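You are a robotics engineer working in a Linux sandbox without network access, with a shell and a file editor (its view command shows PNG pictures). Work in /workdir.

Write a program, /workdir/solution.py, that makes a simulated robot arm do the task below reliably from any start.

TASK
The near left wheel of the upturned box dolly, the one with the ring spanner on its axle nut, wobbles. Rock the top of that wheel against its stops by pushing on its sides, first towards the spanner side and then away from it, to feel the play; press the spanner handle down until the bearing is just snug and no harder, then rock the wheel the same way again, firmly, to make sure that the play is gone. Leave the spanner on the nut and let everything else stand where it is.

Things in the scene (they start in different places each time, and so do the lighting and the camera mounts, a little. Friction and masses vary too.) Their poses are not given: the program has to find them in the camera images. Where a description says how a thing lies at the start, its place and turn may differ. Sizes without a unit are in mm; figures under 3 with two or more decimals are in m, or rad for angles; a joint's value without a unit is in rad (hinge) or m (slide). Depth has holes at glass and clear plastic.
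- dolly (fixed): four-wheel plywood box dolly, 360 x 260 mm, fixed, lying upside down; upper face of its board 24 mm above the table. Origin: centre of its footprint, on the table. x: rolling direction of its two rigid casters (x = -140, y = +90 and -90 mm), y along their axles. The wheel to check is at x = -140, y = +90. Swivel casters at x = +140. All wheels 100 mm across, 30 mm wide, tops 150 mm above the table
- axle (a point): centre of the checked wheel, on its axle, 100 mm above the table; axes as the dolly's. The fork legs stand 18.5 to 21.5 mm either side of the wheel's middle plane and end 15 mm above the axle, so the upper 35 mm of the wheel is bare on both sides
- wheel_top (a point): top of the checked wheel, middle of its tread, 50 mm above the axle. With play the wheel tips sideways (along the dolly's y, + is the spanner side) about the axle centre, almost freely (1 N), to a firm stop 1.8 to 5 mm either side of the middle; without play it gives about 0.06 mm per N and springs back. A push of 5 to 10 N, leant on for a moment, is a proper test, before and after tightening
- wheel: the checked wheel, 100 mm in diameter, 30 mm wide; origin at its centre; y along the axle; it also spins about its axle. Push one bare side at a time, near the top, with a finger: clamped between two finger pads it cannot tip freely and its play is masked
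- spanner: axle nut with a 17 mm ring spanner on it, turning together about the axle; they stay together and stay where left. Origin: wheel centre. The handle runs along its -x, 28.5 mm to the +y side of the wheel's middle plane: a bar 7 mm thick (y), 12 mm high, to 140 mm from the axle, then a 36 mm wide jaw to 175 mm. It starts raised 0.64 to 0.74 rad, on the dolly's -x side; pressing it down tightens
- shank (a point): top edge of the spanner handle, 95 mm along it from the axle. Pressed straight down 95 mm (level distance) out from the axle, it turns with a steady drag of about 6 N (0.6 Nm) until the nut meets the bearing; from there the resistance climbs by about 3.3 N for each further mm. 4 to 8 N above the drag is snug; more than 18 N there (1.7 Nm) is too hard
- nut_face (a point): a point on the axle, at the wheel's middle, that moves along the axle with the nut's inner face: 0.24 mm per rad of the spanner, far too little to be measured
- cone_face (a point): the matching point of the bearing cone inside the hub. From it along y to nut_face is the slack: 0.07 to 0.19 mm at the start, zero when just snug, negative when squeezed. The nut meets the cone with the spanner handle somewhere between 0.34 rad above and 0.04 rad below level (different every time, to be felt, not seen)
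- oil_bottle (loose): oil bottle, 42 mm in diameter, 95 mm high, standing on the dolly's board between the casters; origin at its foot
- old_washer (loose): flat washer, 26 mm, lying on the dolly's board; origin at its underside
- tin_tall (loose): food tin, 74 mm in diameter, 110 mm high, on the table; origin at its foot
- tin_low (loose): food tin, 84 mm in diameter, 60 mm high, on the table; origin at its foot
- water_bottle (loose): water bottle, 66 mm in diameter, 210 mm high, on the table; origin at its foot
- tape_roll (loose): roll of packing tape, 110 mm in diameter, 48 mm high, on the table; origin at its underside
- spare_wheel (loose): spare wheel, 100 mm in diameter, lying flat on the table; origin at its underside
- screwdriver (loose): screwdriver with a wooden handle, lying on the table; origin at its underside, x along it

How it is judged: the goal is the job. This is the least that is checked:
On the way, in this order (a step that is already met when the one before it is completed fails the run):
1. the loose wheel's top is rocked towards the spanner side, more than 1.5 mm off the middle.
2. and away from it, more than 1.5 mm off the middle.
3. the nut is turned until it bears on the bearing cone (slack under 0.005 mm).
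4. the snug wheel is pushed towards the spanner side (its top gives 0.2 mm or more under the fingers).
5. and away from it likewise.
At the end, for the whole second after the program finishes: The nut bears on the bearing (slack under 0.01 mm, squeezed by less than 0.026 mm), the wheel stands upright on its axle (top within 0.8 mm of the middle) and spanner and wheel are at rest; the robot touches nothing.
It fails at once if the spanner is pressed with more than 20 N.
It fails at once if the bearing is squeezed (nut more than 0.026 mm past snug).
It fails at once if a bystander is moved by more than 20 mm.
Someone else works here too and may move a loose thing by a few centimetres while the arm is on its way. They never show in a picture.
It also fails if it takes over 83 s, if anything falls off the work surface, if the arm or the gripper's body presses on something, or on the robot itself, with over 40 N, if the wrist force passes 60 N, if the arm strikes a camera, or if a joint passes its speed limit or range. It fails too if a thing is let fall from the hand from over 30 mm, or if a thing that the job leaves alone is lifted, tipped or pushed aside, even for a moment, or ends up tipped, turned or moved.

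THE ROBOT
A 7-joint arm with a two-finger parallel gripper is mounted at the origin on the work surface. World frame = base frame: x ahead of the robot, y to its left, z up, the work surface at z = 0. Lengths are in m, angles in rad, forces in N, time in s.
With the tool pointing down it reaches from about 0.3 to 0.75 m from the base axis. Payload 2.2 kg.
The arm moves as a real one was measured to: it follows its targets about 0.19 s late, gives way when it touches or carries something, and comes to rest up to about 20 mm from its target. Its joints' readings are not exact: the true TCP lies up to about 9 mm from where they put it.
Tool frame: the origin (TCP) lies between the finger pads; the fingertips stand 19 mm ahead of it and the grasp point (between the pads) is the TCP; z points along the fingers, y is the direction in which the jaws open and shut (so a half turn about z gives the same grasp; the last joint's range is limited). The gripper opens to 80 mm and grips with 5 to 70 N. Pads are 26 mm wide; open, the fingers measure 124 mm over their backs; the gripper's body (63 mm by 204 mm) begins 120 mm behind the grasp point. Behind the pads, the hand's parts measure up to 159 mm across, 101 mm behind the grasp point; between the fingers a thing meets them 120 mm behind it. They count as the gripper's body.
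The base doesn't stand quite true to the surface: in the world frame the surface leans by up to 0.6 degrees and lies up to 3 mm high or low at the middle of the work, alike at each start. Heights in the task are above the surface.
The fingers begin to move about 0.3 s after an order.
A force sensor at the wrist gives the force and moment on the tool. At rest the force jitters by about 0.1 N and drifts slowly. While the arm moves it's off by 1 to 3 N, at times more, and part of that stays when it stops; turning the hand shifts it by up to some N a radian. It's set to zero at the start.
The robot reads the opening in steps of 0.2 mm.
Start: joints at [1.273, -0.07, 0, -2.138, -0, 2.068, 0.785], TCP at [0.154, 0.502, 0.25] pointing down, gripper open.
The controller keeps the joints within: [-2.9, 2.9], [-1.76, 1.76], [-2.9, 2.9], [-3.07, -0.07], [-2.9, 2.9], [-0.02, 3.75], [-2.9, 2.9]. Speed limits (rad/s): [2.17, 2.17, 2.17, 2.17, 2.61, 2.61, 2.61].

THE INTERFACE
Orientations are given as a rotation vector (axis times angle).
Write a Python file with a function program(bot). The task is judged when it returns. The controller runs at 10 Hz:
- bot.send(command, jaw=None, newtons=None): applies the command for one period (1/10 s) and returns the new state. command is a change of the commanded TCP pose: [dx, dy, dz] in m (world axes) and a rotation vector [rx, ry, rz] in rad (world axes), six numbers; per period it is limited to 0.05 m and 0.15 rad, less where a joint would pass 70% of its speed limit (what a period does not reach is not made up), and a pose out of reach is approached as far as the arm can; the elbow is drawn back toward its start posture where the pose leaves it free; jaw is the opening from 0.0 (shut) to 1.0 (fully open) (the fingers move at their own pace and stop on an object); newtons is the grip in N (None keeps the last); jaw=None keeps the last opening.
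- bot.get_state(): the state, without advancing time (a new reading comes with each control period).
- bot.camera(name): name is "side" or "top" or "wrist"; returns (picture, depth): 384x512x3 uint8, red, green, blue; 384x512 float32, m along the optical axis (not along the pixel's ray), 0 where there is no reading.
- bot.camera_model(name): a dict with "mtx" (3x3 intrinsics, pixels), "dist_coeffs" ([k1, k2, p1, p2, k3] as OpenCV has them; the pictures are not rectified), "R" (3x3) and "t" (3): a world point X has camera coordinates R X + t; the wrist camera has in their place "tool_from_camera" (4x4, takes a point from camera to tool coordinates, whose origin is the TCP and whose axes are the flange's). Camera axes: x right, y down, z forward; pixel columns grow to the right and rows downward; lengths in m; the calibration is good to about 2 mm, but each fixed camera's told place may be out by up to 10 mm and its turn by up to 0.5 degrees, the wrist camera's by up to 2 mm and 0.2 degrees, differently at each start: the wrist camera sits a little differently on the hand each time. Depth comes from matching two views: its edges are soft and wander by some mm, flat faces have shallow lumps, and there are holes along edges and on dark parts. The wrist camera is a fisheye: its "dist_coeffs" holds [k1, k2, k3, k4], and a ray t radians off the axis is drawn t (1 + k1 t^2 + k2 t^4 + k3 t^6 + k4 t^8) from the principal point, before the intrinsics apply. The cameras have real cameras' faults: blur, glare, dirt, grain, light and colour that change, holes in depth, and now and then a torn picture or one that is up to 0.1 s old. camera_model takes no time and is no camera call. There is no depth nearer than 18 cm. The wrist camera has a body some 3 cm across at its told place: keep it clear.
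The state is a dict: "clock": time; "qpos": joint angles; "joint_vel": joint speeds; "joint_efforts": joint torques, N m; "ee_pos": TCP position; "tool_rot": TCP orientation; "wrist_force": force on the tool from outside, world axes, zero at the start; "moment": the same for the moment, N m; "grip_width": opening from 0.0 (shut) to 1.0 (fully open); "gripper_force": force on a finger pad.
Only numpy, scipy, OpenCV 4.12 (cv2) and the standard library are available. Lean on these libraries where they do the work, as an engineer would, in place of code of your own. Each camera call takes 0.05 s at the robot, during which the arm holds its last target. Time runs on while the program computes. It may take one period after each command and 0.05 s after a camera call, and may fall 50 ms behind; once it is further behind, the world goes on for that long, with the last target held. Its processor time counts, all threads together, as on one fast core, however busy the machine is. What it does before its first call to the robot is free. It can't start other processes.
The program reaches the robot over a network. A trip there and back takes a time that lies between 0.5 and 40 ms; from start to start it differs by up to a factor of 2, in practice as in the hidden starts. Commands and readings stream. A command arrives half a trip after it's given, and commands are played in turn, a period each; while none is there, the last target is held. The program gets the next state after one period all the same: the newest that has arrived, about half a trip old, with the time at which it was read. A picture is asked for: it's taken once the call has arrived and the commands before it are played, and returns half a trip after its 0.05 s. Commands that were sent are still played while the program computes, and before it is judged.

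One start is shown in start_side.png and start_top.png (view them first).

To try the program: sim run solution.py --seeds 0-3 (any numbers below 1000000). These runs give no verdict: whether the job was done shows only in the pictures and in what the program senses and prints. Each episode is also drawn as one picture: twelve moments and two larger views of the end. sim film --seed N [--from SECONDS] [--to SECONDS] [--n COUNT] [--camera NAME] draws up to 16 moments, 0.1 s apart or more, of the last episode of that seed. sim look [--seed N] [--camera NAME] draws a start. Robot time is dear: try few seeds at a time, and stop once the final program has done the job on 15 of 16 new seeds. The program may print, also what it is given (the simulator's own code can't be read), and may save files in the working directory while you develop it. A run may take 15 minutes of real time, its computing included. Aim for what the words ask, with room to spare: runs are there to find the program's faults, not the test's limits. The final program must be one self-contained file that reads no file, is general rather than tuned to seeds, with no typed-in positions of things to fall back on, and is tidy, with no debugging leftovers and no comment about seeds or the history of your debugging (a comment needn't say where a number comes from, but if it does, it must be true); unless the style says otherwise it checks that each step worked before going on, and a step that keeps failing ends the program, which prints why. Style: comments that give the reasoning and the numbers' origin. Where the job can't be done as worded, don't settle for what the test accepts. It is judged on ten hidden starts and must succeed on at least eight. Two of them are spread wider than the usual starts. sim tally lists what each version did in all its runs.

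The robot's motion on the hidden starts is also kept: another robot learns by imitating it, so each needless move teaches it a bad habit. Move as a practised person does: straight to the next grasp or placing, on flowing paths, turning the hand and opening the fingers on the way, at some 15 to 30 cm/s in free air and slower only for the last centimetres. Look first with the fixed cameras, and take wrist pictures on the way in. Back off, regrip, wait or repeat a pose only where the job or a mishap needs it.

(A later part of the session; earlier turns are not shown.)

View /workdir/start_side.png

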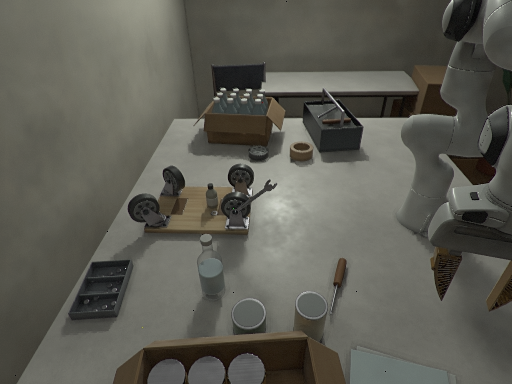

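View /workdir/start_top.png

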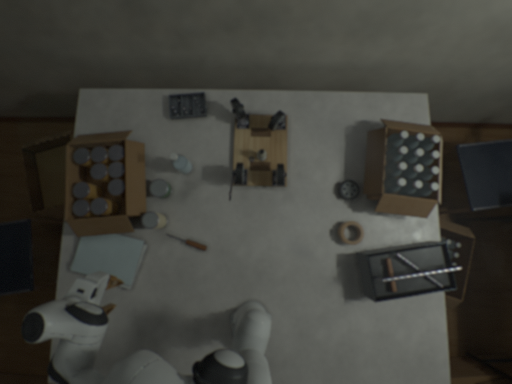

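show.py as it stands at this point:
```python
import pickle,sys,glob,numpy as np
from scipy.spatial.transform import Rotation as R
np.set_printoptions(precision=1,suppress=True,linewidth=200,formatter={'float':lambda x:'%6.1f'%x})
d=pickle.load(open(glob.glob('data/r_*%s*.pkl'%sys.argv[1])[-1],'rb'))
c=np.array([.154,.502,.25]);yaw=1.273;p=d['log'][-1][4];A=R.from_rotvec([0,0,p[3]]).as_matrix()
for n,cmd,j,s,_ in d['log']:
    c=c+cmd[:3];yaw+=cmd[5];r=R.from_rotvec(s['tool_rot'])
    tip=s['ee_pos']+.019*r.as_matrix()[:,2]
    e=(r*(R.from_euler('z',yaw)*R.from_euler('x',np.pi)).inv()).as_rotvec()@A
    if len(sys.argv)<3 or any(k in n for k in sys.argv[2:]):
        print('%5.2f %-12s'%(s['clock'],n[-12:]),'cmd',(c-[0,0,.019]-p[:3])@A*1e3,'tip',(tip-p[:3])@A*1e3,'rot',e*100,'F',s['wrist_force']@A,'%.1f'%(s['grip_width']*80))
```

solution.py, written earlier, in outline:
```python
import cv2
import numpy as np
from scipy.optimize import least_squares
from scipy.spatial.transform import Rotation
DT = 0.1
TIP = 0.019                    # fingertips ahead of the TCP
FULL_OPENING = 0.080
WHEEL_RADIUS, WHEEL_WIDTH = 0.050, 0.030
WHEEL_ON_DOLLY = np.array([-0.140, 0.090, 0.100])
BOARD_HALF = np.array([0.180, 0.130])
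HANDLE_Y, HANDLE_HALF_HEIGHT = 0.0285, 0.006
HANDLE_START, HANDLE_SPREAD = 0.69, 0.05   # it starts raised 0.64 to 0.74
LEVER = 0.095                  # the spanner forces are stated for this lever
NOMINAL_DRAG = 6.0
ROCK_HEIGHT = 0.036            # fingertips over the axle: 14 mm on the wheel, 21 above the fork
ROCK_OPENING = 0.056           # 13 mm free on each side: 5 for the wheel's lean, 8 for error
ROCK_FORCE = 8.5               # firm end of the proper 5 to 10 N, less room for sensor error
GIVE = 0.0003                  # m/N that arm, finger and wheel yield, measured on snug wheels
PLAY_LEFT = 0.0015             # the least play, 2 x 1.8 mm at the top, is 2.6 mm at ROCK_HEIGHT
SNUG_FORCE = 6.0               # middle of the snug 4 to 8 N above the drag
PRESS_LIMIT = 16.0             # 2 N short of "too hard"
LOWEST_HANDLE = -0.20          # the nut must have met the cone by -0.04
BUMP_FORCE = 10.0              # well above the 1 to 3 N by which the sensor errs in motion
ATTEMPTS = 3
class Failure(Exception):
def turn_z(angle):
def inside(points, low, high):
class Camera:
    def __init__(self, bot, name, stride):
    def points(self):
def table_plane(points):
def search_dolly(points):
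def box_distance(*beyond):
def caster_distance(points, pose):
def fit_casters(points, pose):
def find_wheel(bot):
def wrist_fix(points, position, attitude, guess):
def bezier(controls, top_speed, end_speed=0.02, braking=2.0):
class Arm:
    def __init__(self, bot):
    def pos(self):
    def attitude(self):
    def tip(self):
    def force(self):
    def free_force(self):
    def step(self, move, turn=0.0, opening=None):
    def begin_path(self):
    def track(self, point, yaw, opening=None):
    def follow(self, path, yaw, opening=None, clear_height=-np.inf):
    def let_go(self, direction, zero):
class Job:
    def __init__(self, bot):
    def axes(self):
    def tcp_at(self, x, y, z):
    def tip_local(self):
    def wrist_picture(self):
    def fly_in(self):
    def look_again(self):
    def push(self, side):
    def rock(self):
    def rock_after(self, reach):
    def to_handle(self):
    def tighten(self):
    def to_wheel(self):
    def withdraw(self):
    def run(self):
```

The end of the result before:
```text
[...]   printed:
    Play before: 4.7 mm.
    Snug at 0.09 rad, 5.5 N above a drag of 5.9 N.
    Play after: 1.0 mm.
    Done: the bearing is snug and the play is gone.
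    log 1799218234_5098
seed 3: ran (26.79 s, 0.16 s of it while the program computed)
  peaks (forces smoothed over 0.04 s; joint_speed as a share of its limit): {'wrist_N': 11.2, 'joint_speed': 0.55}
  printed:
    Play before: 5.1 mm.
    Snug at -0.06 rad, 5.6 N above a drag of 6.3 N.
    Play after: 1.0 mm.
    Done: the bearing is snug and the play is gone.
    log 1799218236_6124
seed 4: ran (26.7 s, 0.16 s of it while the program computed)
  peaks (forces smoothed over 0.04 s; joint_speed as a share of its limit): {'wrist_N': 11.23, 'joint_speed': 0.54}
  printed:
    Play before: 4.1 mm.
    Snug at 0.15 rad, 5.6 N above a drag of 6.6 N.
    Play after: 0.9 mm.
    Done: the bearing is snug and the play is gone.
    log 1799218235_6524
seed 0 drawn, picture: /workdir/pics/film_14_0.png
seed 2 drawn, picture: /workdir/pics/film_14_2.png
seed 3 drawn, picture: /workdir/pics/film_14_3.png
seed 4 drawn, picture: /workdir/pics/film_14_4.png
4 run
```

```bash
cd /workdir; python3 show.py 5658 | tail -n +20
```

```bash
cd /workdir; sim film --seed 3 --from 4 --to 26 --n 16 --camera wrist
```

```text
 2.29 after/fly_in cmd [-150.7  195.9  210.5] tip [-193.0  234.6  202.2] rot [   1.4    0.9   13.8] F [   1.6    0.0    0.6] 56.0
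 2.39 after/fly_in cmd [-131.3  175.2  208.5] tip [-176.3  213.6  203.8] rot [   1.7    0.8   12.6] F [   0.4   -1.6   -0.5] 56.0
 2.49 after/fly_in cmd [-112.0  154.4  204.6] tip [-159.5  192.3  204.0] rot [   1.7    1.0   10.8] F [  -0.3   -0.9   -0.5] 56.0
 2.59 after/fly_in cmd [ -92.8  133.7  198.7] tip [-142.1  171.1  202.5] rot [   1.3    1.1    8.4] F [  -0.2   -1.3    0.4] 56.0
 2.69 after/fly_in cmd [ -73.9  113.2  190.6] tip [-123.6  150.0  198.9] rot [   0.6    1.0    6.0] F [   0.3   -0.9    0.1] 56.0
 2.79 after/fly_in cmd [ -55.5   93.2  180.1] tip [-104.8  128.4  193.1] rot [  -0.3    0.8    3.9] F [   1.6   -0.7   -0.8] 56.0
 2.89 after/fly_in cmd [ -38.2   74.6  167.2] tip [ -86.6  108.2  185.0] rot [  -0.5    0.8    2.0] F [   1.2   -2.4    1.0] 56.0
 2.99 after/fly_in cmd [ -23.9   59.6  153.6] tip [ -69.1   89.2  174.6] rot [  -0.5    0.9    0.4] F [   1.1   -2.9    0.5] 56.0
 3.09 after/fly_in cmd [ -12.6   47.6  139.9] tip [ -52.9   71.7  162.1] rot [  -0.5    1.0   -0.5] F [   1.4    0.3    0.7] 56.0
 3.19 after/fly_in cmd [  -3.9   38.1  126.6] tip [ -38.7   57.0  148.2] rot [  -0.6    1.3   -1.0] F [   1.3   -2.4    0.6] 56.0
 3.36 after/fly_in cmd [   2.5   30.9  114.1] tip [ -21.5   38.9  125.3] rot [  -1.1    1.9   -1.2] F [   1.5   -2.8   -1.1] 56.0
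 3.46 after/fly_in cmd [   5.8   20.9  105.1] tip [ -15.1   32.7  115.3] rot [  -1.3    2.2   -0.5] F [   1.2   -0.7    0.1] 56.0
 3.62 after/fly_in cmd [   8.0   14.1   96.6] tip [  -7.6   22.0  101.5] rot [  -1.5    2.4   -0.2] F [   0.8   -1.8   -1.6] 56.0
 3.73 after/fly_in cmd [   8.6   11.0   89.6] tip [  -5.2   16.2   95.7] rot [  -1.6    2.5   -0.2] F [   0.5   -1.3   -0.0] 56.0
 3.83 after/fly_in cmd [   9.0    8.1   82.4] tip [  -3.3   11.3   90.0] rot [  -1.6    2.4   -0.4] F [   1.8   -1.5    0.1] 56.0
 3.92 after/fly_in cmd [   9.3    5.7   75.1] tip [  -1.7    7.4   84.2] rot [  -1.6    2.4   -0.6] F [   0.7   -0.9   -0.3] 56.0
 4.09 after/fly_in cmd [   9.4    3.8   67.8] tip [   0.8    3.0   74.3] rot [  -1.7    2.5   -0.9] F [   1.2   -1.4   -0.2] 56.0
 4.19 after/fly_in cmd [   8.8    2.9   62.1] tip [   2.0    1.6   69.3] rot [  -1.8    2.6   -0.9] F [   1.4   -1.6    0.1] 56.0
 4.29 after/fly_in cmd [   8.1    2.2   56.5] tip [   3.0    0.6   64.3] rot [  -1.9    2.6   -1.0] F [   1.0   -1.0   -0.0] 56.0
 4.39 after/fly_in cmd [   7.1    1.5   51.2] tip [   3.2   -0.3   58.7] rot [  -1.9    2.6   -1.0] F [   0.6   -0.7   -0.3] 56.0
 4.49 after/fly_in cmd [   6.2    1.0   46.7] tip [   2.8   -1.1   53.0] rot [  -1.9    2.6   -1.0] F [   1.2   -0.6   -0.3] 56.0
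 4.59 after/fly_in cmd [   5.4    0.7   42.9] tip [   2.0   -1.8   47.6] rot [  -1.9    2.7   -1.0] F [   1.4   -1.1   -0.7] 56.0
 4.69 after/fly_in cmd [   4.7    0.5   39.9] tip [   1.2   -2.1   42.9] rot [  -1.8    2.7   -1.0] F [   0.7   -1.7    0.0] 56.0
 4.79 after/fly_in cmd [   4.3    0.4   38.9] tip [   0.4   -2.2   39.1] rot [  -1.7    2.7   -1.0] F [   0.8   -1.3   -0.4] 56.0
 4.89 er/rock/push cmd [   4.3    3.9   38.9] tip [  -0.2   -2.0   36.4] rot [  -1.5    2.7   -1.1] F [   1.1   -1.3   -0.2] 56.0
 4.99 er/rock/push cmd [   4.3    7.4   38.9] tip [  -0.5   -0.9   35.1] rot [  -1.3    2.7   -0.9] F [   1.3   -1.5   -0.2] 56.0
 5.09 er/rock/push cmd [   4.3   10.9   38.9] tip [  -0.2    1.8   34.6] rot [  -1.1    2.7   -0.5] F [   0.8   -1.3   -0.6] 56.0
 5.19 er/rock/push cmd [   4.3   14.4   38.9] tip [   0.3    5.6   34.3] rot [  -0.9    2.7    0.1] F [   0.7   -2.2   -0.1] 56.0
 5.29 er/rock/push cmd [   4.3   17.9   38.9] tip [   0.8    9.7   34.0] rot [  -0.7    2.6    0.7] F [   1.3   -1.5   -0.3] 56.0
 5.39 er/rock/push cmd [   4.3   21.4   38.9] tip [   1.1   13.6   33.7] rot [  -0.5    2.6    1.1] F [   0.5   -1.9    0.3] 56.0
 5.49 er/rock/push cmd [   4.3   24.9   38.9] tip [   1.8   16.0   33.6] rot [  -0.3    2.5    1.1] F [   0.9   -3.0    2.0] 56.0
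 5.59 er/rock/push cmd [   4.3   28.4   38.9] tip [   2.6   17.0   33.6] rot [  -0.3    2.3    0.9] F [   0.5   -4.7    2.2] 56.0
 5.69 er/rock/push cmd [   4.3   31.9   38.9] tip [   2.8   17.1   33.5] rot [  -0.3    2.2    0.7] F [   0.6   -5.6    2.9] 56.0
 5.79 er/rock/push cmd [   4.3   34.8   38.9] tip [   2.9   17.5   33.5] rot [  -0.5    2.2    0.6] F [   0.7   -7.1    2.9] 56.0
 5.89 er/rock/push cmd [   4.3   36.7   38.9] tip [   3.0   17.7   33.5] rot [  -0.9    2.2    0.5] F [   0.4   -7.9    2.9] 56.0
 5.99 er/rock/push cmd [   4.3   38.0   38.9] tip [   3.0   17.8   33.4] rot [  -1.2    2.3    0.5] F [   0.7   -8.1    2.6] 56.0
 6.09 er/rock/push cmd [   4.3   39.2   38.9] tip [   3.0   17.9   33.4] rot [  -1.4    2.3    0.4] F [   0.6   -8.7    2.5] 56.0
 6.19 er/rock/push cmd [   4.3   39.9   38.9] tip [   3.0   17.9   33.3] rot [  -1.5    2.3    0.4] F [   0.5   -9.1    2.3] 56.0
 6.29 er/rock/push cmd [   4.3   40.4   38.9] tip [   3.1   18.0   33.3] rot [  -1.6    2.3    0.4] F [   0.4   -9.5    2.4] 56.2
 6.39 er/rock/push cmd [   4.3   40.6   38.9] tip [   3.1   18.0   33.3] rot [  -1.7    2.3    0.4] F [   0.6   -9.5    2.5] 56.2
 6.49 er/rock/push cmd [   4.3   40.7   38.9] tip [   3.1   18.0   33.3] rot [  -1.7    2.3    0.4] F [   0.6   -9.4    2.4] 56.2
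 6.59 er/rock/push cmd [   4.3   40.9   38.9] tip [   3.1   18.0   33.3] rot [  -1.7    2.3    0.4] F [   0.5   -9.4    2.4] 56.2
 6.69 er/rock/push cmd [   4.3   41.2   38.9] tip [   3.1   18.0   33.3] rot [  -1.8    2.3    0.3] F [   0.6   -9.5    2.5] 56.2
 6.79 er/rock/push cmd [   4.3   35.2   38.9] tip [   3.1   18.0   33.3] rot [  -1.8    2.3    0.3] F [   0.6   -9.4    2.4] 56.2
 6.89 er/rock/push cmd [   4.3   29.2   38.9] tip [   3.1   17.6   33.3] rot [  -1.7    2.3    0.3] F [   0.8   -7.0    2.7] 56.0
 6.99 er/rock/push cmd [   4.3   23.2   38.9] tip [   3.1   17.0   33.2] rot [  -1.6    2.3    0.1] F [   1.1   -4.6    2.3] 56.0
 7.09 er/rock/push cmd [   4.3   17.2   38.9] tip [   3.0   16.3   33.2] rot [  -1.5    2.3   -0.0] F [   1.0   -2.4    1.4] 56.0
 7.19 er/rock/push cmd [   4.3   13.7   38.9] tip [   2.9   15.5   33.1] rot [  -1.4    2.3   -0.2] F [   1.1   -0.7    0.2] 56.0
 7.29 er/rock/push cmd [   4.3   10.2   38.9] tip [   2.7   13.9   33.0] rot [  -1.3    2.3   -0.5] F [   0.8   -0.8   -0.4] 56.0
 7.39 er/rock/push cmd [   4.3    6.7   38.9] tip [   2.4   11.1   32.9] rot [  -1.2    2.3   -0.9] F [   0.9   -0.8    0.7] 56.0
 7.49 er/rock/push cmd [   4.3    3.2   38.9] tip [   2.1    7.7   32.9] rot [  -1.2    2.3   -1.1] F [   1.1   -0.8    0.3] 56.0
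 7.59 er/rock/push cmd [   4.3   -0.3   38.9] tip [   1.7    4.0   32.9] rot [  -1.2    2.3   -1.2] F [   1.2   -0.9   -0.3] 56.0
 7.69 er/rock/push cmd [   4.3   -3.8   38.9] tip [   1.3    0.4   32.9] rot [  -1.1    2.3   -1.3] F [   0.9   -0.7    0.1] 56.0
 7.79 er/rock/push cmd [   4.3   -7.3   38.9] tip [   0.9   -3.1   32.8] rot [  -1.1    2.3   -1.3] F [   1.2   -0.6   -0.1] 56.0
 7.89 er/rock/push cmd [   4.3  -10.8   38.9] tip [   0.5   -6.4   32.8] rot [  -1.0    2.3   -1.3] F [   1.4   -0.7    0.3] 56.0
 7.99 er/rock/push cmd [   4.3  -14.3   38.9] tip [   0.1   -9.7   32.8] rot [  -1.0    2.3   -1.3] F [   0.5   -1.5   -0.1] 56.0
 8.09 er/rock/push cmd [   4.3  -17.8   38.9] tip [  -0.2  -12.2   32.8] rot [  -0.9    2.3   -1.3] F [   1.2    0.4    0.9] 56.0
 8.19 er/rock/push cmd [   4.3  -21.3   38.9] tip [  -0.5  -14.3   32.7] rot [  -0.8    2.3   -1.2] F [   1.4    0.6    1.4] 56.0
 8.29 er/rock/push cmd [   4.3  -24.8   38.9] tip [  -0.7  -16.6   32.8] rot [  -0.8    2.3   -1.1] F [   1.7    1.2    1.8] 56.0
 8.39 er/rock/push cmd [   4.3  -28.3   38.9] tip [  -0.6  -17.1   32.8] rot [  -0.5    2.3   -1.0] F [   0.9    2.7    1.8] 56.0
 8.49 er/rock/push cmd [   4.3  -31.6   38.9] tip [  -0.7  -17.3   32.8] rot [  -0.4    2.2   -0.8] F [   1.3    3.9    1.7] 56.0
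 8.59 er/rock/push cmd [   4.3  -33.9   38.9] tip [  -0.7  -17.5   32.8] rot [  -0.1    2.2   -0.8] F [   1.4    5.0    1.1] 56.0
 8.69 er/rock/push cmd [   4.3  -35.5   38.9] tip [  -0.7  -17.7   32.7] rot [   0.2    2.2   -0.7] F [   1.5    5.7    0.8] 56.0
 8.79 er/rock/push cmd [   4.3  -36.6   38.9] tip [  -0.7  -17.8   32.7] rot [   0.5    2.1   -0.7] F [   1.9    6.3    0.4] 56.0
 8.89 er/rock/push cmd [   4.3  -37.3   38.9] tip [  -0.8  -17.8   32.7] rot [   0.6    2.1   -0.6] F [   1.7    6.5    0.3] 56.0
 8.99 er/rock/push cmd [   4.3  -37.8   38.9] tip [  -0.8  -17.8   32.6] rot [   0.7    2.1   -0.6] F [   1.8    6.7    0.4] 56.0
 9.09 er/rock/push cmd [   4.3  -38.2   38.9] tip [  -0.8  -17.9   32.6] rot [   0.8    2.1   -0.6] F [   1.6    6.9    0.4] 56.2
 9.19 er/rock/push cmd [   4.3  -38.4   38.9] tip [  -0.8  -17.9   32.6] rot [   0.9    2.1   -0.6] F [   1.8    6.8    0.4] 56.2
 9.29 er/rock/push cmd [   4.3  -38.8   38.9] tip [  -0.8  -17.9   32.5] rot [   0.9    2.1   -0.6] F [   2.0    7.0    0.3] 56.2
 9.39 /rock/let_go cmd [   4.3  -32.8   38.9] tip [  -0.8  -17.9   32.5] rot [   1.0    2.1   -0.6] F [   1.7    7.0    0.5] 56.2
 9.49 /rock/let_go cmd [   4.3  -26.8   38.9] tip [  -0.8  -17.4   32.5] rot [   1.1    2.1   -0.5] F [   1.4    4.2    0.3] 56.0
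 9.59 /rock/let_go cmd [   4.3  -20.8   38.9] tip [  -0.7  -16.8   32.5] rot [   1.1    2.1   -0.5] F [   1.3    1.8    0.4] 56.0
 9.69 /rock/let_go cmd [   4.3  -14.8   38.9] tip [  -0.6  -16.1   32.5] rot [   1.1    2.1   -0.3] F [   1.0   -0.5   -0.1] 56.0
 9.79 andle/follow cmd [   4.3  -12.4   43.3] tip [  -0.4  -15.1   32.5] rot [   1.2    2.1   -0.2] F [   0.7   -1.4   -0.0] 56.0
 9.89 andle/follow cmd [   4.1   -8.9   52.5] tip [  -0.1  -12.9   32.5] rot [   1.2    2.1    0.2] F [   0.4   -1.5   -0.2] 56.0
 9.99 andle/follow cmd [   3.1   -4.9   66.7] tip [   1.3  -10.1   33.9] rot [   1.2    1.8   -6.4] F [   0.2   -0.6   -1.2] 56.0
10.09 andle/follow cmd [  -0.0   -1.1   81.4] tip [   3.8   -7.1   39.9] rot [   0.9    1.2  -18.7] F [   1.7   -1.2   -0.8] 56.0
10.19 andle/follow cmd [  -6.5    3.9   95.1] tip [   4.5   -2.4   51.4] rot [   0.7    1.0  -25.9] F [   0.7    0.5   -0.3] 56.0
10.29 andle/follow cmd [ -15.9    9.3  103.8] tip [   2.9    2.9   66.3] rot [   0.8    0.8  -29.1] F [   1.4   -1.3    0.5] 50.5
10.39 andle/follow cmd [ -26.2   13.8  106.8] tip [  -1.0    8.0   81.7] rot [   0.9    0.7  -30.4] F [   1.4   -0.2   -0.1] 41.1
10.49 andle/follow cmd [ -35.5   17.1  106.2] tip [  -6.6   12.7   93.8] rot [   1.0    0.5  -31.0] F [   1.9   -1.4    1.0] 31.3
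10.59 andle/follow cmd [ -43.5   19.7  103.2] tip [ -14.7   16.9   99.5] rot [   1.1    0.4  -31.3] F [   1.1   -0.1    1.4] 21.3
10.69 andle/follow cmd [ -50.4   21.6   98.9] tip [ -25.2   20.2   99.4] rot [   1.1    1.0  -31.4] F [   2.1   -0.7    2.0] 11.6
10.79 andle/follow cmd [ -56.5   23.1   94.3] tip [ -36.7   22.5   96.1] rot [   1.0    2.2  -31.5] F [  -1.6   -1.9    0.7] 2.3
10.89 andle/follow cmd [ -60.5   24.3   90.1] tip [ -46.2   23.9   91.5] rot [   0.9    3.0  -31.5] F [   1.0   -0.6    0.0] 0.4
10.99 andle/follow cmd [ -62.8   25.3   86.6] tip [ -53.1   24.7   86.6] rot [   0.9    3.3  -31.2] F [  -0.2   -0.1   -0.4] 0.4
11.09 andle/follow cmd [ -64.0   26.1   83.9] tip [ -58.1   25.0   82.1] rot [   1.0    3.3  -21.3] F [   0.0   -1.2   -0.4] 0.4
11.19 andle/follow cmd [ -64.4   27.0   82.0] tip [ -61.5   25.3   78.4] rot [   1.2    3.3  -12.2] F [  -1.3    0.6   -0.6] 0.4
11.29 andle/follow cmd [ -63.3   27.7   81.6] tip [ -63.4   25.7   75.6] rot [   1.2    3.2   -7.0] F [  -1.0   -0.4   -0.2] 0.4
11.39 run/tighten  cmd [ -64.6   28.0   80.1] tip [ -64.1   26.4   74.0] rot [   1.3    3.2   -4.2] F [  -0.6   -0.1   -0.1] 0.4
11.49 run/tighten  cmd [ -66.0   28.3   78.6] tip [ -64.2   27.3   73.1] rot [   1.3    3.1   -3.0] F [  -0.5    0.3   -0.6] 0.4
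11.59 run/tighten  cmd [ -67.3   28.5   77.0] tip [ -64.7   27.9   71.9] rot [   1.3    3.0   -2.4] F [  -0.3    0.4    0.2] 0.4
11.69 run/tighten  cmd [ -68.7   28.7   75.6] tip [ -65.7   28.2   70.4] rot [   1.3    3.0   -2.2] F [  -0.4   -0.3    0.5] 0.4
11.79 run/tighten  cmd [ -70.2   28.7   74.2] tip [ -67.0   28.4   68.8] rot [   1.3    3.1   -2.1] F [  -0.3   -0.1   -0.1] 0.4
11.89 run/tighten  cmd [ -71.5   28.8   72.8] tip [ -68.3   28.4   67.3] rot [   1.3    3.1   -2.1] F [   0.2   -0.4   -0.4] 0.4
11.99 run/tighten  cmd [ -72.8   28.7   71.2] tip [ -69.7   28.5   65.8] rot [   1.3    3.1   -2.1] F [  -0.1    0.1   -0.1] 0.4
12.09 run/tighten  cmd [ -74.1   28.8   69.7] tip [ -71.1   28.6   64.4] rot [   1.3    3.1   -2.1] F [   0.1    0.2   -0.1] 0.4
12.19 run/tighten  cmd [ -75.3   28.9   68.1] tip [ -71.4   28.6   63.6] rot [   1.2    2.8   -2.1] F [   0.3    0.0    1.5] 0.4
12.29 run/tighten  cmd [ -76.7   29.0   66.6] tip [ -71.5   28.7   63.7] rot [   1.2    2.5   -2.1] F [   0.5    0.3    1.4] 0.4
12.39 run/tighten  cmd [ -78.0   29.1   65.1] tip [ -71.6   28.7   63.5] rot [   1.2    2.1   -2.1] F [   0.6    0.4    2.4] 0.4
12.49 run/tighten  cmd [ -79.4   29.2   63.7] tip [ -71.7   28.7   63.4] rot [   1.2    1.8   -2.0] F [   1.1    0.5    3.0] 0.4
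12.59 run/tighten  cmd [ -80.9   29.3   62.3] tip [ -71.7   28.8   63.3] rot [   1.1    1.4   -2.0] F [   1.4    0.5    3.5] 0.4
12.69 run/tighten  cmd [ -82.4   29.5   61.0] tip [ -71.8   28.8   63.2] rot [   1.1    1.1   -2.0] F [   1.8    0.2    4.0] 0.4
12.79 run/tighten  cmd [ -83.9   29.6   59.6] tip [ -71.9   28.9   63.1] rot [   1.1    0.7   -2.0] F [   2.2    0.5    4.5] 0.4
12.89 run/tighten  cmd [ -85.3   29.7   58.3] tip [ -72.0   28.9   63.1] rot [   1.0    0.3   -2.0] F [   2.5    0.1    4.9] 0.4
12.99 run/tighten  cmd [ -86.8   29.8   56.9] tip [ -72.4   28.9   62.6] rot [   1.0    0.1   -2.0] F [   2.9   -0.3    5.1] 0.4
13.09 run/tighten  cmd [ -88.3   29.7   55.5] tip [ -73.3   29.0   61.7] rot [   1.0   -0.1   -2.0] F [   3.1    0.1    4.9] 0.4
13.19 run/tighten  cmd [ -89.6   29.8   54.0] tip [ -74.4   29.0   60.4] rot [   1.0   -0.2   -2.0] F [   2.9   -0.1    5.1] 0.4
13.29 run/tighten  cmd [ -91.0   29.8   52.6] tip [ -75.6   29.0   58.9] rot [   1.0   -0.2   -2.0] F [   2.9   -0.6    4.4] 0.4
13.39 run/tighten  cmd [ -92.2   29.7   51.0] tip [ -76.9   29.1   57.3] rot [   0.9   -0.2   -2.0] F [   3.1   -0.6    4.8] 0.4
13.49 run/tighten  cmd [ -93.4   29.6   49.4] tip [ -78.1   29.1   55.7] rot [   0.9   -0.3   -2.0] F [   2.3   -0.3    4.6] 0.4
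13.59 run/tighten  cmd [ -94.7   29.6   47.8] tip [ -79.2   29.1   54.1] rot [   0.9   -0.3   -2.0] F [   3.1   -0.6    4.4] 0.4
13.69 run/tighten  cmd [ -95.7   29.5   46.1] tip [ -80.4   29.1   52.5] rot [   0.9   -0.3   -2.0] F [   3.1   -0.4    4.6] 0.4
13.79 run/tighten  cmd [ -96.7   29.4   44.4] tip [ -81.5   29.2   50.8] rot [   0.8   -0.3   -2.0] F [   2.9   -1.1    4.8] 0.4
13.89 run/tighten  cmd [ -97.7   29.2   42.6] tip [ -82.6   29.2   49.1] rot [   0.8   -0.3   -1.9] F [   3.0   -0.6    4.5] 0.4
13.99 run/tighten  cmd [ -98.6   29.1   40.8] tip [ -83.6   29.2   47.4] rot [   0.8   -0.3   -1.9] F [   2.5   -0.6    5.3] 0.4
< truncated lines 117-119 >
...-0.4   -1.9] F [   3.1   -0.6    4.7] 0.4
14.39 run/tighten  cmd [-101.8   28.5   33.5] tip [ -87.3   29.3   40.6] rot [   0.7   -0.4   -1.9] F [   3.2   -1.1    4.6] 0.4
14.49 run/tighten  cmd [-102.3   28.3   31.5] tip [ -88.1   29.4   39.0] rot [   0.7   -0.5   -1.8] F [   3.3   -0.8    4.6] 0.4
14.59 run/tighten  cmd [-102.8   28.1   29.5] tip [ -88.8   29.4   37.5] rot [   0.7   -0.5   -1.8] F [   3.2   -0.8    4.3] 0.4
14.69 run/tighten  cmd [-103.2   28.0   27.5] tip [ -89.5   29.4   36.0] rot [   0.7   -0.6   -1.8] F [   3.3   -0.9    4.3] 0.4
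14.79 run/tighten  cmd [-103.5   27.8   25.5] tip [ -90.2   29.5   34.5] rot [   0.7   -0.7   -1.8] F [   3.4   -0.9    4.5] 0.4
14.89 run/tighten  cmd [-103.7   27.6   23.5] tip [ -90.8   29.5   33.1] rot [   0.7   -0.8   -1.8] F [   3.3   -1.1    4.4] 0.4
14.99 run/tighten  cmd [-103.9   27.3   21.4] tip [ -91.4   29.5   31.8] rot [   0.7   -1.0   -1.8] F [   3.4   -0.8    4.5] 0.4
15.09 run/tighten  cmd [-104.1   27.2   19.3] tip [ -91.9   29.5   30.4] rot [   0.7   -1.1   -1.7] F [   3.2   -0.5    4.6] 0.4
15.19 run/tighten  cmd [-104.2   27.0   17.3] tip [ -92.4   29.5   29.2] rot [   0.6   -1.2   -1.7] F [   3.7   -0.4    4.8] 0.4
15.29 run/tighten  cmd [-104.2   26.9   15.2] tip [ -92.9   29.6   27.8] rot [   0.6   -1.3   -1.7] F [   3.3   -0.4    4.6] 0.4
15.39 run/tighten  cmd [-104.2   26.8   13.1] tip [ -93.3   29.6   26.1] rot [   0.6   -1.3   -1.7] F [   3.3   -1.0    4.9] 0.4
15.49 run/tighten  cmd [-104.2   26.6   11.0] tip [ -93.9   29.6   24.2] rot [   0.6   -1.3   -1.7] F [   2.6   -0.7    5.1] 0.4
15.59 run/tighten  cmd [-104.2   26.4    9.0] tip [ -94.4   29.6   22.1] rot [   0.6   -1.2   -1.7] F [   2.9   -0.8    5.1] 0.4
15.69 run/tighten  cmd [-104.1   26.2    6.9] tip [ -94.9   29.6   19.9] rot [   0.6   -1.1   -1.7] F [   3.0   -0.4    4.7] 0.4
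15.79 run/tighten  cmd [-103.9   26.1    4.8] tip [ -95.3   29.6   17.8] rot [   0.6   -1.0   -1.7] F [   2.9    0.1    4.9] 0.4
15.89 run/tighten  cmd [-103.7   26.1    2.7] tip [ -95.7   29.6   15.7] rot [   0.6   -0.9   -1.7] F [   2.3   -0.1    5.2] 0.4
15.99 run/tighten  cmd [-103.5   26.0    0.7] tip [ -96.0   29.6   13.6] rot [   0.6   -0.8   -1.7] F [   1.7    0.0    5.5] 0.4
16.09 run/tighten  cmd [-103.4   26.0   -1.4] tip [ -96.3   29.6   11.5] rot [   0.7   -0.7   -1.7] F [   2.0    0.1    5.5] 0.4
16.19 run/tighten  cmd [-103.1   26.0   -3.4] tip [ -96.5   29.6    9.6] rot [   0.7   -0.6   -1.7] F [   1.5   -0.0    6.9] 0.4
16.29 run/tighten  cmd [-102.9   26.0   -5.3] tip [ -96.5   29.6    8.8] rot [   0.7   -0.6   -1.7] F [   0.6   -0.1    8.4] 0.4
16.39 run/tighten  cmd [-102.8   25.9   -6.5] tip [ -96.5   29.6    8.5] rot [   0.7   -0.6   -1.7] F [   0.1   -0.1    9.1] 0.4
16.49 run/tighten  cmd [-102.8   25.9   -7.5] tip [ -96.5   29.6    8.1] rot [   0.6   -0.6   -1.7] F [   0.2    0.2    9.5] 0.4
16.59 run/tighten  cmd [-102.7   25.9   -8.3] tip [ -96.5   29.6    7.7] rot [   0.6   -0.7   -1.7] F [  -0.1    0.2    9.9] 0.4
16.69 run/tighten  cmd [-102.7   25.9   -9.0] tip [ -96.5   29.6    7.5] rot [   0.6   -0.7   -1.7] F [  -0.5    0.6   10.4] 0.4
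16.79 run/tighten  cmd [-102.8   26.0   -9.4] tip [ -96.5   29.6    7.3] rot [   0.6   -0.7   -1.7] F [  -0.4    0.4   10.5] 0.4
16.89 run/tighten  cmd [-102.8   26.0   -9.9] tip [ -96.5   29.6    7.1] rot [   0.6   -0.8   -1.7] F [  -0.2    0.4   10.9] 0.4
16.99 run/tighten  cmd [-102.8   26.1  -10.1] tip [ -96.5   29.6    7.0] rot [   0.6   -0.8   -1.7] F [  -0.4    0.4   11.1] 0.4
17.09 run/tighten  cmd [-102.8   26.1  -10.3] tip [ -96.5   29.6    6.9] rot [   0.6   -0.8   -1.7] F [  -0.4    0.5   11.4] 0.4
17.19 ghten/let_go cmd [-102.8   26.1   -4.3] tip [ -96.5   29.6    6.9] rot [   0.6   -0.8   -1.7] F [  -0.4    0.5   11.4] 0.4
17.29 ghten/let_go cmd [-102.8   26.1    1.7] tip [ -96.5   29.6    6.9] rot [   0.6   -0.8   -1.7] F [  -0.4    0.3   11.3] 0.4
17.39 ghten/let_go cmd [-102.8   26.1    7.7] tip [ -96.4   29.6    7.2] rot [   0.6   -0.9   -1.7] F [  -0.5    0.2    8.8] 0.4
17.49 ghten/let_go cmd [-102.8   26.1   13.7] tip [ -96.2   29.6    7.6] rot [   0.6   -1.0   -1.7] F [  -0.7    0.1    5.8] 0.4
17.59 ghten/let_go cmd [-102.8   26.1   19.7] tip [ -96.4   29.6    8.2] rot [   0.6   -0.9   -1.6] F [   0.4    0.1    2.5] 0.4
17.69 ghten/let_go cmd [-102.8   26.1   25.7] tip [ -97.6   29.7    8.8] rot [   0.6   -0.6   -1.6] F [  -0.5    0.1    0.2] 0.4
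17.79 wheel/follow cmd [-102.7   26.1   30.7] tip [-100.3   29.9    9.9] rot [   0.7    0.1   -1.6] F [  -0.6   -0.1   -0.2] 0.4
17.89 wheel/follow cmd [-101.3   25.8   40.4] tip [-101.8   30.1   13.0] rot [   0.8    0.5    5.4] F [  -0.2    1.0   -0.6] 0.4
17.99 wheel/follow cmd [ -97.7   24.9   54.1] tip [-101.8   29.8   18.8] rot [   0.8    0.6   18.1] F [  -1.2    0.8   -0.8] 0.4
18.09 wheel/follow cmd [ -91.9   23.5   67.0] tip [-100.4   28.8   28.3] rot [   0.9    0.7   25.5] F [  -1.4   -0.2   -0.2] 0.4
18.19 wheel/follow cmd [ -84.2   21.6   79.1] tip [ -96.8   27.0   41.2] rot [   0.9    0.5   28.7] F [  -1.5   -1.8   -1.1] 5.9
18.29 wheel/follow cmd [ -74.7   19.3   90.2] tip [ -91.3   24.8   55.4] rot [   0.9    0.2   30.0] F [   0.6   -0.4    0.6] 15.3
18.39 wheel/follow cmd [ -63.5   16.7   99.4] tip [ -84.3   22.4   69.1] rot [   0.8   -0.1   30.5] F [   0.8    0.7    1.2] 25.1
18.49 wheel/follow cmd [ -50.8   13.7  106.1] tip [ -76.7   20.1   82.4] rot [   0.6   -0.5   30.7] F [  -0.1   -0.2    0.0] 35.0
18.59 wheel/follow cmd [ -36.3   10.2  109.5] tip [ -67.9   17.7   94.3] rot [   0.5   -1.0   30.8] F [  -1.2    0.5    1.2] 45.0
18.69 wheel/follow cmd [ -20.8    6.2  107.7] tip [ -56.9   15.1  102.8] rot [   0.4   -1.4   30.9] F [   0.1    0.1    0.3] 53.8
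18.79 wheel/follow cmd [  -7.5    2.8   99.6] tip [ -43.9   12.0  106.8] rot [   0.4   -1.6   30.9] F [   0.9   -0.2    2.2] 55.8
18.89 wheel/follow cmd [   0.5    0.7   88.3] tip [ -29.9    8.9  104.9] rot [   0.5   -1.7   30.3] F [   1.6   -0.3    1.2] 56.0
18.99 wheel/follow cmd [   5.1   -0.5   77.6] tip [ -19.1    6.5   96.6] rot [   0.8   -0.8   20.3] F [   1.6   -2.0    0.0] 56.0
19.09 wheel/follow cmd [   8.3   -1.6   68.7] tip [ -12.4    5.3   84.4] rot [   1.2    0.6   11.3] F [   0.7   -1.8   -0.8] 56.0
19.19 wheel/follow cmd [  10.7   -2.7   61.7] tip [  -7.0    4.5   71.9] rot [   1.3    1.5    6.0] F [   0.2   -0.8    0.2] 56.0
19.29 wheel/follow cmd [  12.1   -3.6   56.6] tip [  -3.0    3.6   61.3] rot [   1.4    2.0    3.4] F [   0.6   -1.3   -0.8] 56.0
19.39 wheel/follow cmd [  12.6   -4.4   53.0] tip [  -0.2    2.4   53.6] rot [   1.4    2.2    2.2] F [   1.1   -1.1   -1.0] 56.0
19.49 wheel/follow cmd [  12.5   -4.9   50.5] tip [   1.6    1.3   48.7] rot [   1.4    2.3    1.6] F [   1.5   -1.2   -0.3] 56.0
19.59 wheel/follow cmd [  12.0   -5.2   48.3] tip [   2.6    0.4   45.6] rot [   1.4    2.3    1.3] F [   1.3   -0.6   -0.3] 56.0
19.69 wheel/follow cmd [  11.2   -5.2   46.3] tip [   3.1   -0.2   43.8] rot [   1.3    2.3    1.2] F [   1.1   -1.1   -0.1] 56.0
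19.79 wheel/follow cmd [  10.3   -5.1   44.1] tip [   3.4   -0.6   42.6] rot [   1.3    2.2    1.2] F [   0.9   -0.9    0.1] 56.0
19.89 wheel/follow cmd [   9.4   -4.8   43.7] tip [   3.8   -0.7   41.5] rot [   1.3    2.2    1.2] F [   0.7   -1.1    0.1] 56.0
19.99 er/rock/push cmd [   9.4   -1.3   43.7] tip [   4.0   -0.7   40.4] rot [   1.3    2.2    1.1] F [   1.3   -1.0    0.1] 56.0
20.09 er/rock/push cmd [   9.4    2.2   43.7] tip [   4.0   -0.7   39.7] rot [   1.3    2.3    1.0] F [   1.2   -0.9   -0.1] 56.0
20.19 er/rock/push cmd [   9.4    5.7   43.7] tip [   4.0   -0.5   39.6] rot [   1.3    2.3    0.9] F [   1.1   -1.2    0.3] 56.0
20.29 er/rock/push cmd [   9.4    9.2   43.7] tip [   4.2    1.1   39.6] rot [   1.3    2.3    0.8] F [   1.0   -1.3    0.1] 56.0
20.39 er/rock/push cmd [   9.4   12.7   43.7] tip [   4.5    4.3   39.6] rot [   1.4    2.3    0.7] F [   1.1   -1.2    0.2] 56.0
20.49 er/rock/push cmd [   9.4   16.2   43.7] tip [   4.9    8.4   39.6] rot [   1.4    2.3    0.8] F [   0.7   -1.2   -0.3] 56.0
20.59 er/rock/push cmd [   9.4   19.7   43.7] tip [   5.3   12.4   39.6] rot [   1.4    2.3    0.8] F [   1.7   -1.0   -0.3] 56.0
20.69 er/rock/push cmd [   9.4   23.2   43.7] tip [   5.7   14.3   39.6] rot [   1.1    2.3    0.8] F [   1.5   -3.7    0.0] 56.0
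20.79 er/rock/push cmd [   9.4   26.7   43.7] tip [   5.7   14.4   39.6] rot [   0.9    2.3    0.6] F [   1.1   -4.3   -0.1] 56.0
20.89 er/rock/push cmd [   9.4   30.2   43.7] tip [   5.8   14.7   39.6] rot [   0.6    2.3    0.5] F [   1.1   -5.6   -0.0] 56.0
20.99 er/rock/push cmd [   9.4   32.9   43.7] tip [   5.8   15.1   39.6] rot [   0.3    2.3    0.5] F [   0.8   -6.6    0.1] 56.0
21.09 er/rock/push cmd [   9.4   34.9   43.7] tip [   5.9   15.4   39.5] rot [  -0.1    2.3    0.4] F [   1.1   -7.4    0.1] 56.0
21.19 er/rock/push cmd [   9.4   36.3   43.7] tip [   5.9   15.7   39.5] rot [  -0.3    2.3    0.4] F [   1.0   -8.1    0.4] 56.0
21.29 er/rock/push cmd [   9.4   37.3   43.7] tip [   6.0   15.8   39.5] rot [  -0.6    2.3    0.4] F [   0.9   -8.3    0.1] 56.0
21.39 er/rock/push cmd [   9.4   38.1   43.7] tip [   6.0   16.0   39.5] rot [  -0.7    2.3    0.3] F [   0.7   -8.8    0.3] 56.0
21.49 er/rock/push cmd [   9.4   38.6   43.7] tip [   6.0   16.0   39.4] rot [  -0.8    2.3    0.3] F [   0.7   -9.0    0.1] 56.2
21.59 er/rock/push cmd [   9.4   39.0   43.7] tip [   6.1   16.1   39.4] rot [  -0.9    2.3    0.3] F [   0.8   -9.3    0.0] 56.2
21.69 er/rock/push cmd [   9.4   39.2   43.7] tip [   6.1   16.2   39.4] rot [  -1.0    2.3    0.3] F [   0.7   -9.3    0.2] 56.2
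21.79 er/rock/push cmd [   9.4   39.3   43.7] tip [   6.1   16.2   39.4] rot [  -1.0    2.3    0.3] F [   0.9   -9.3    0.0] 56.2
21.89 er/rock/push cmd [   9.4   39.4   43.7] tip [   6.1   16.2   39.4] rot [  -1.0    2.3    0.3] F [   0.8   -9.5   -0.1] 56.2
21.99 er/rock/push cmd [   9.4   33.4   43.7] tip [   6.1   16.2   39.4] rot [  -1.0    2.3    0.3] F [   0.9   -9.5    0.1] 56.2
22.09 er/rock/push cmd [   9.4   27.4   43.7] tip [   6.1   15.8   39.4] rot [  -1.1    2.3    0.2] F [   1.1   -7.9   -0.0] 56.0
22.19 er/rock/push cmd [   9.4   21.4   43.7] tip [   6.0   14.9   39.3] rot [  -1.1    2.3    0.1] F [   1.3   -5.3   -0.7] 56.0
22.29 er/rock/push cmd [   9.4   15.4   43.7] tip [   5.8   14.2   39.3] rot [  -1.1    2.3   -0.0] F [   1.1   -3.3   -0.7] 56.0
22.39 er/rock/push cmd [   9.4   11.9   43.7] tip [   5.6   13.4   39.2] rot [  -1.1    2.3   -0.1] F [   1.0   -1.1   -0.5] 56.0
22.49 er/rock/push cmd [   9.4    8.4   43.7] tip [   5.6   12.5   39.2] rot [  -1.2    2.4   -0.3] F [   0.8   -0.7   -0.1] 56.0
22.59 er/rock/push cmd [   9.4    4.9   43.7] tip [   5.4   10.7   39.2] rot [  -1.2    2.4   -0.6] F [   0.7   -0.9    0.4] 56.0
22.69 er/rock/push cmd [   9.4    1.4   43.7] tip [   5.1    7.9   39.2] rot [  -1.3    2.4   -0.7] F [   1.0   -1.1    0.2] 56.0
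22.79 er/rock/push cmd [   9.4   -2.1   43.7] tip [   4.8    4.4   39.2] rot [  -1.4    2.4   -0.8] F [   1.2   -0.9   -0.4] 56.0
22.89 er/rock/push cmd [   9.4   -5.6   43.7] tip [   4.4    0.7   39.2] rot [  -1.4    2.4   -0.8] F [   1.4   -0.2   -0.0] 56.0
22.99 er/rock/push cmd [   9.4   -9.1   43.7] tip [   4.0   -3.1   39.2] rot [  -1.4    2.4   -0.8] F [   0.4   -0.9   -0.2] 56.0
23.09 er/rock/push cmd [   9.4  -12.6   43.7] tip [   3.6   -6.7   39.2] rot [  -1.5    2.4   -0.8] F [   0.8   -1.2   -0.0] 56.0
23.19 er/rock/push cmd [   9.4  -16.1   43.7] tip [   3.1  -10.2   39.2] rot [  -1.5    2.4   -0.8] F [   0.3   -1.0   -0.4] 56.0
23.29 er/rock/push cmd [   9.4  -19.6   43.7] tip [   2.7  -13.6   39.2] rot [  -1.5    2.5   -0.8] F [   1.1   -0.1    0.5] 56.0
23.39 er/rock/push cmd [   9.4  -23.1   43.7] tip [   2.6  -14.1   39.2] rot [  -1.0    2.4   -0.8] F [   1.2    1.4    0.0] 56.0
23.49 er/rock/push cmd [   9.4  -26.6   43.7] tip [   2.6  -14.4   39.2] rot [  -0.7    2.4   -0.7] F [   1.3    2.6    0.1] 56.0
23.59 er/rock/push cmd [   9.4  -30.0   43.7] tip [   2.5  -14.8   39.1] rot [  -0.4    2.3   -0.7] F [   1.7    3.4    0.3] 56.0
23.69 er/rock/push cmd [   9.4  -32.9   43.7] tip [   2.4  -15.2   39.1] rot [  -0.1    2.3   -0.6] F [   0.7    4.0    0.3] 56.0
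23.79 er/rock/push cmd [   9.4  -35.3   43.7] tip [   2.3  -15.5   39.0] rot [   0.3    2.3   -0.6] F [   1.3    5.4    0.4] 56.0
23.89 er/rock/push cmd [   9.4  -36.8   43.7] tip [   2.3  -15.7   38.9] rot [   0.6    2.2   -0.5] F [   1.3    6.0    0.2] 56.0
23.99 er/rock/push cmd [   9.4  -37.9   43.7] tip [   2.3  -15.9   38.9] rot [   0.8    2.2   -0.5] F [   1.1    6.5    0.3] 56.0
24.09 er/rock/push cmd [   9.4  -38.6   43.7] tip [   2.2  -16.0   38.8] rot [   1.0    2.2   -0.5] F [   1.3    6.9    0.2] 56.0
24.19 er/rock/push cmd [   9.4  -39.0   43.7] tip [   2.2  -16.1   38.8] rot [   1.1    2.2   -0.5] F [   1.3    7.1    0.2] 56.2
24.29 er/rock/push cmd [   9.4  -39.3   43.7] tip [   2.2  -16.2   38.8] rot [   1.2    2.2   -0.5] F [   1.4    7.2    0.2] 56.2
24.39 er/rock/push cmd [   9.4  -39.5   43.7] tip [   2.2  -16.2   38.8] rot [   1.2    2.2   -0.5] F [   1.4    7.4    0.3] 56.2
24.49 er/rock/push cmd [   9.4  -39.6   43.7] tip [   2.2  -16.2   38.8] rot [   1.2    2.2   -0.4] F [   1.4    7.4    0.4] 56.2
24.59 /rock/let_go cmd [   9.4  -33.6   43.7] tip [   2.2  -16.2   38.8] rot [   1.3    2.2   -0.5] F [   1.4    7.5    0.7] 56.2
24.69 /rock/let_go cmd [   9.4  -27.6   43.7] tip [   2.2  -15.9   38.8] rot [   1.3    2.2   -0.4] F [   0.9    6.3    0.2] 56.2
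24.79 /rock/let_go cmd [   9.4  -21.6   43.7] tip [   2.3  -15.1   38.7] rot [   1.3    2.2   -0.3] F [   0.6    3.7   -0.0] 56.0
24.89 /rock/let_go cmd [   9.4  -15.6   43.7] tip [   2.4  -14.3   38.6] rot [   1.3    2.2   -0.1] F [   0.8    1.9   -0.5] 56.0
24.99 /rock/let_go cmd [   9.4   -9.6   43.7] tip [   2.5  -13.5   38.5] rot [   1.4    2.2   -0.0] F [   0.6   -0.7   -0.6] 56.0
25.09 hdraw/follow cmd [   8.7   -6.3   47.3] tip [   2.6  -12.4   38.5] rot [   1.4    2.2    0.2] F [   1.1   -1.1   -0.6] 56.0
25.19 hdraw/follow cmd [   7.7   -2.0   56.2] tip [   2.9  -10.1   38.5] rot [   1.5    2.2    0.5] F [   1.0   -1.6   -0.3] 56.0
25.29 hdraw/follow cmd [   6.8    0.7   70.7] tip [   4.0   -6.7   39.4] rot [   1.5    2.0    0.6] F [   1.0   -1.3   -0.6] 56.0
25.39 hdraw/follow cmd [   5.9    1.5   86.3] tip [   6.7   -2.9   44.5] rot [   1.4    1.3    0.8] F [   0.9   -1.1   -1.0] 56.0
25.49 hdraw/follow cmd [   4.4    1.3   97.7] tip [   8.0    0.2   55.6] rot [   1.4    0.9    0.9] F [   2.1   -0.2   -0.6] 56.0
25.59 hdraw/follow cmd [   2.5    0.9  105.6] tip [   8.3    1.5   70.6] rot [   1.4    0.6    0.9] F [   2.1   -1.4   -0.4] 56.0
25.69 hdraw/follow cmd [   0.5    0.4  111.2] tip [   7.3    1.7   84.8] rot [   1.4    0.2    0.9] F [  -0.3   -1.0    1.0] 56.0
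25.79 hdraw/follow cmd [  -1.3    0.1  112.8] tip [   5.3    1.9   95.3] rot [   1.4    0.0    1.0] F [   0.8   -0.9    0.3] 56.0
```

```text
picture: /workdir/pics/part_1_3.png
```

View /workdir/pics/part_1_3.png

```bash
cd /workdir; cat > an.py <<'E'
import pickle,sys,glob,numpy as np,itertools
from scipy.spatial.transform import Rotation as R
import solution as S
np.set_printoptions(precision=1,suppress=True,linewidth=200)
for f in sorted(glob.glob('data/r_*.pkl'))[-int(sys.argv[1]):]:
    d=pickle.load(open(f,'rb')); L=d['log']; p=L[-1][4]; A=S.turn_z(p[3])
    tip=np.array([(s['ee_pos']+.019*R.from_rotvec(s['tool_rot']).as_matrix()[:,2]-p[:3])@A*1e3 for _,_,_,s,_ in L])
    F=np.array([s['wrist_force']@A for _,_,_,s,_ in L]); N=[l[0] for l in L]
    print(f[-8:-4],'pose',(p*1e3).round(0),'fixed-final',((L[0][4]-p)*1e3).round(0),'Ffree max %.1f'%max(np.linalg.norm(F[i]) for i,n in enumerate(N) if n.endswith(('follow','fly_in'))))
    i=0
    for n,g in itertools.groupby(N):
        k=len(list(g)); I=np.arange(i,i+k); i+=k
        if n.endswith('push'):
            z=np.median(F[I[0]-4:I[0]],0); zz=np.median(F[I][abs(tip[I,1])<7],0); out=''
            for sd in (1,-1):
                fy=-sd*(F[I,1]-zz[1]); j=fy.argmax(); m=(fy>3)&(np.arange(k)<=j)&(np.arange(k)>j-14)
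                c=np.polyfit(fy[m],sd*tip[I,1][m],1)
                out+=' | F %.1f (%d>5N) tip %s slope %.2f y0 %.1f'%(fy[j],(fy>5).sum(),tip[I[j]],c[0],c[1])
            print('   push',out)
        if n.endswith('tighten'):
            r=np.hypot(tip[I,0],tip[I,2]); a=np.arctan2(tip[I,2],-tip[I,0])-6/r; z=np.median(F[I[0]:I[0]+5],0)
            pr=((F[I,0]-z[0])*tip[I,2]-(F[I,2]-z[2])*tip[I,0])/95; j=np.argmax(pr>3)
            print('   press start a %.2f contact a %.3f (n=%d) r %.1f y %.1f end a %.3f r %.1f y %.1f max press %.1f |F| %.1f n %d'%(a[0],a[j],j,r[j],tip[I[j],1],a[-1],r[-1],tip[I[-1],1],pr.max(),np.linalg.norm(F[I]-z,axis=1).max(),k), pr[-16:])
E
python3 an.py 5
```

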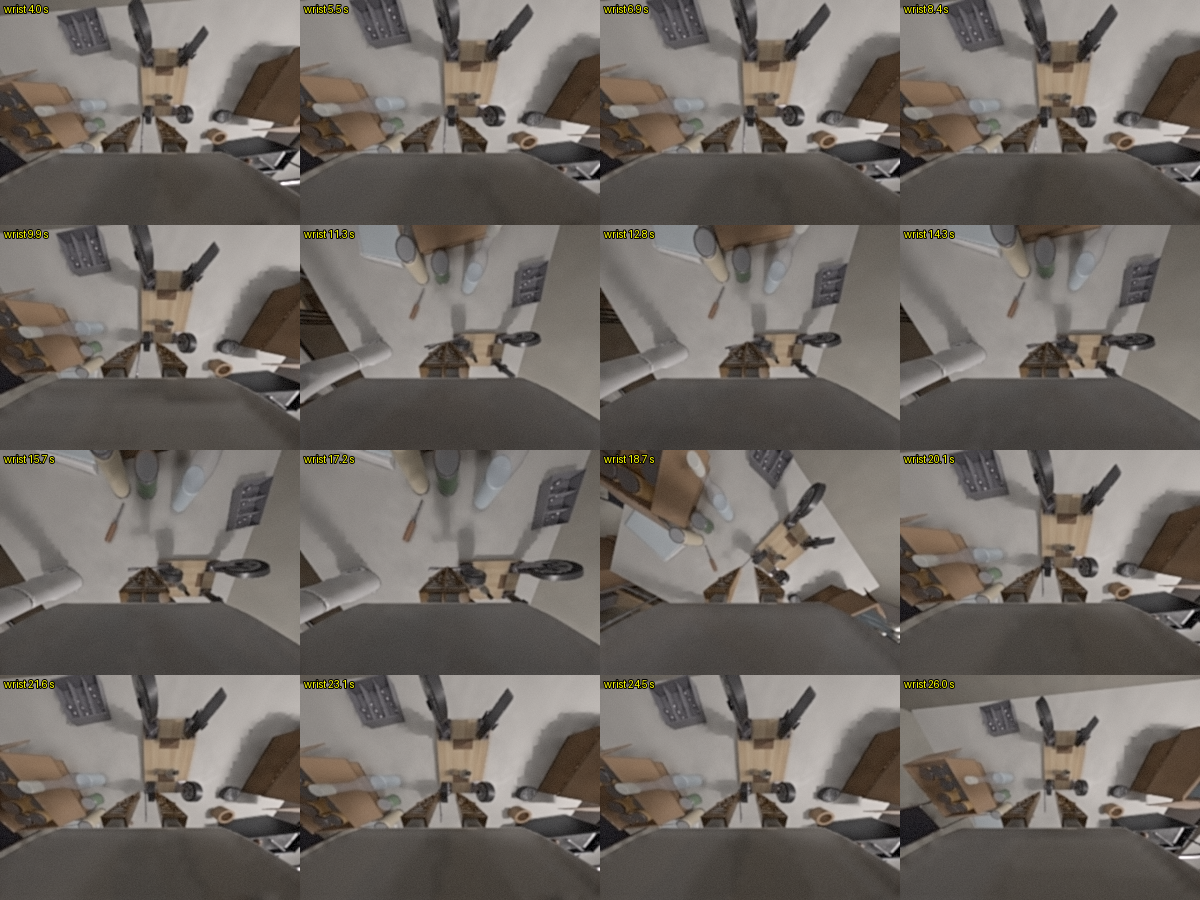

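```text
Traceback (most recent call last):
  File "/workdir/an.py", line 9, in <module>
    print(f[-8:-4],'pose',(p*1e3).round(0),'fixed-final',((L[0][4]-p)*1e3).round(0),'Ffree max %.1f'%max(np.linalg.norm(F[i]) for i,n in enumerate(N) if n.endswith(('follow','fly_in'))))
                                                                                                     ~~~^^^^^^^^^^^^^^^^^^^^^^^^^^^^^^^^^^^^^^^^^^^^^^^^^^^^^^^^^^^^^^^^^^^^^^^^^^^^^^^^^
ValueError: max() iterable argument is empty
```

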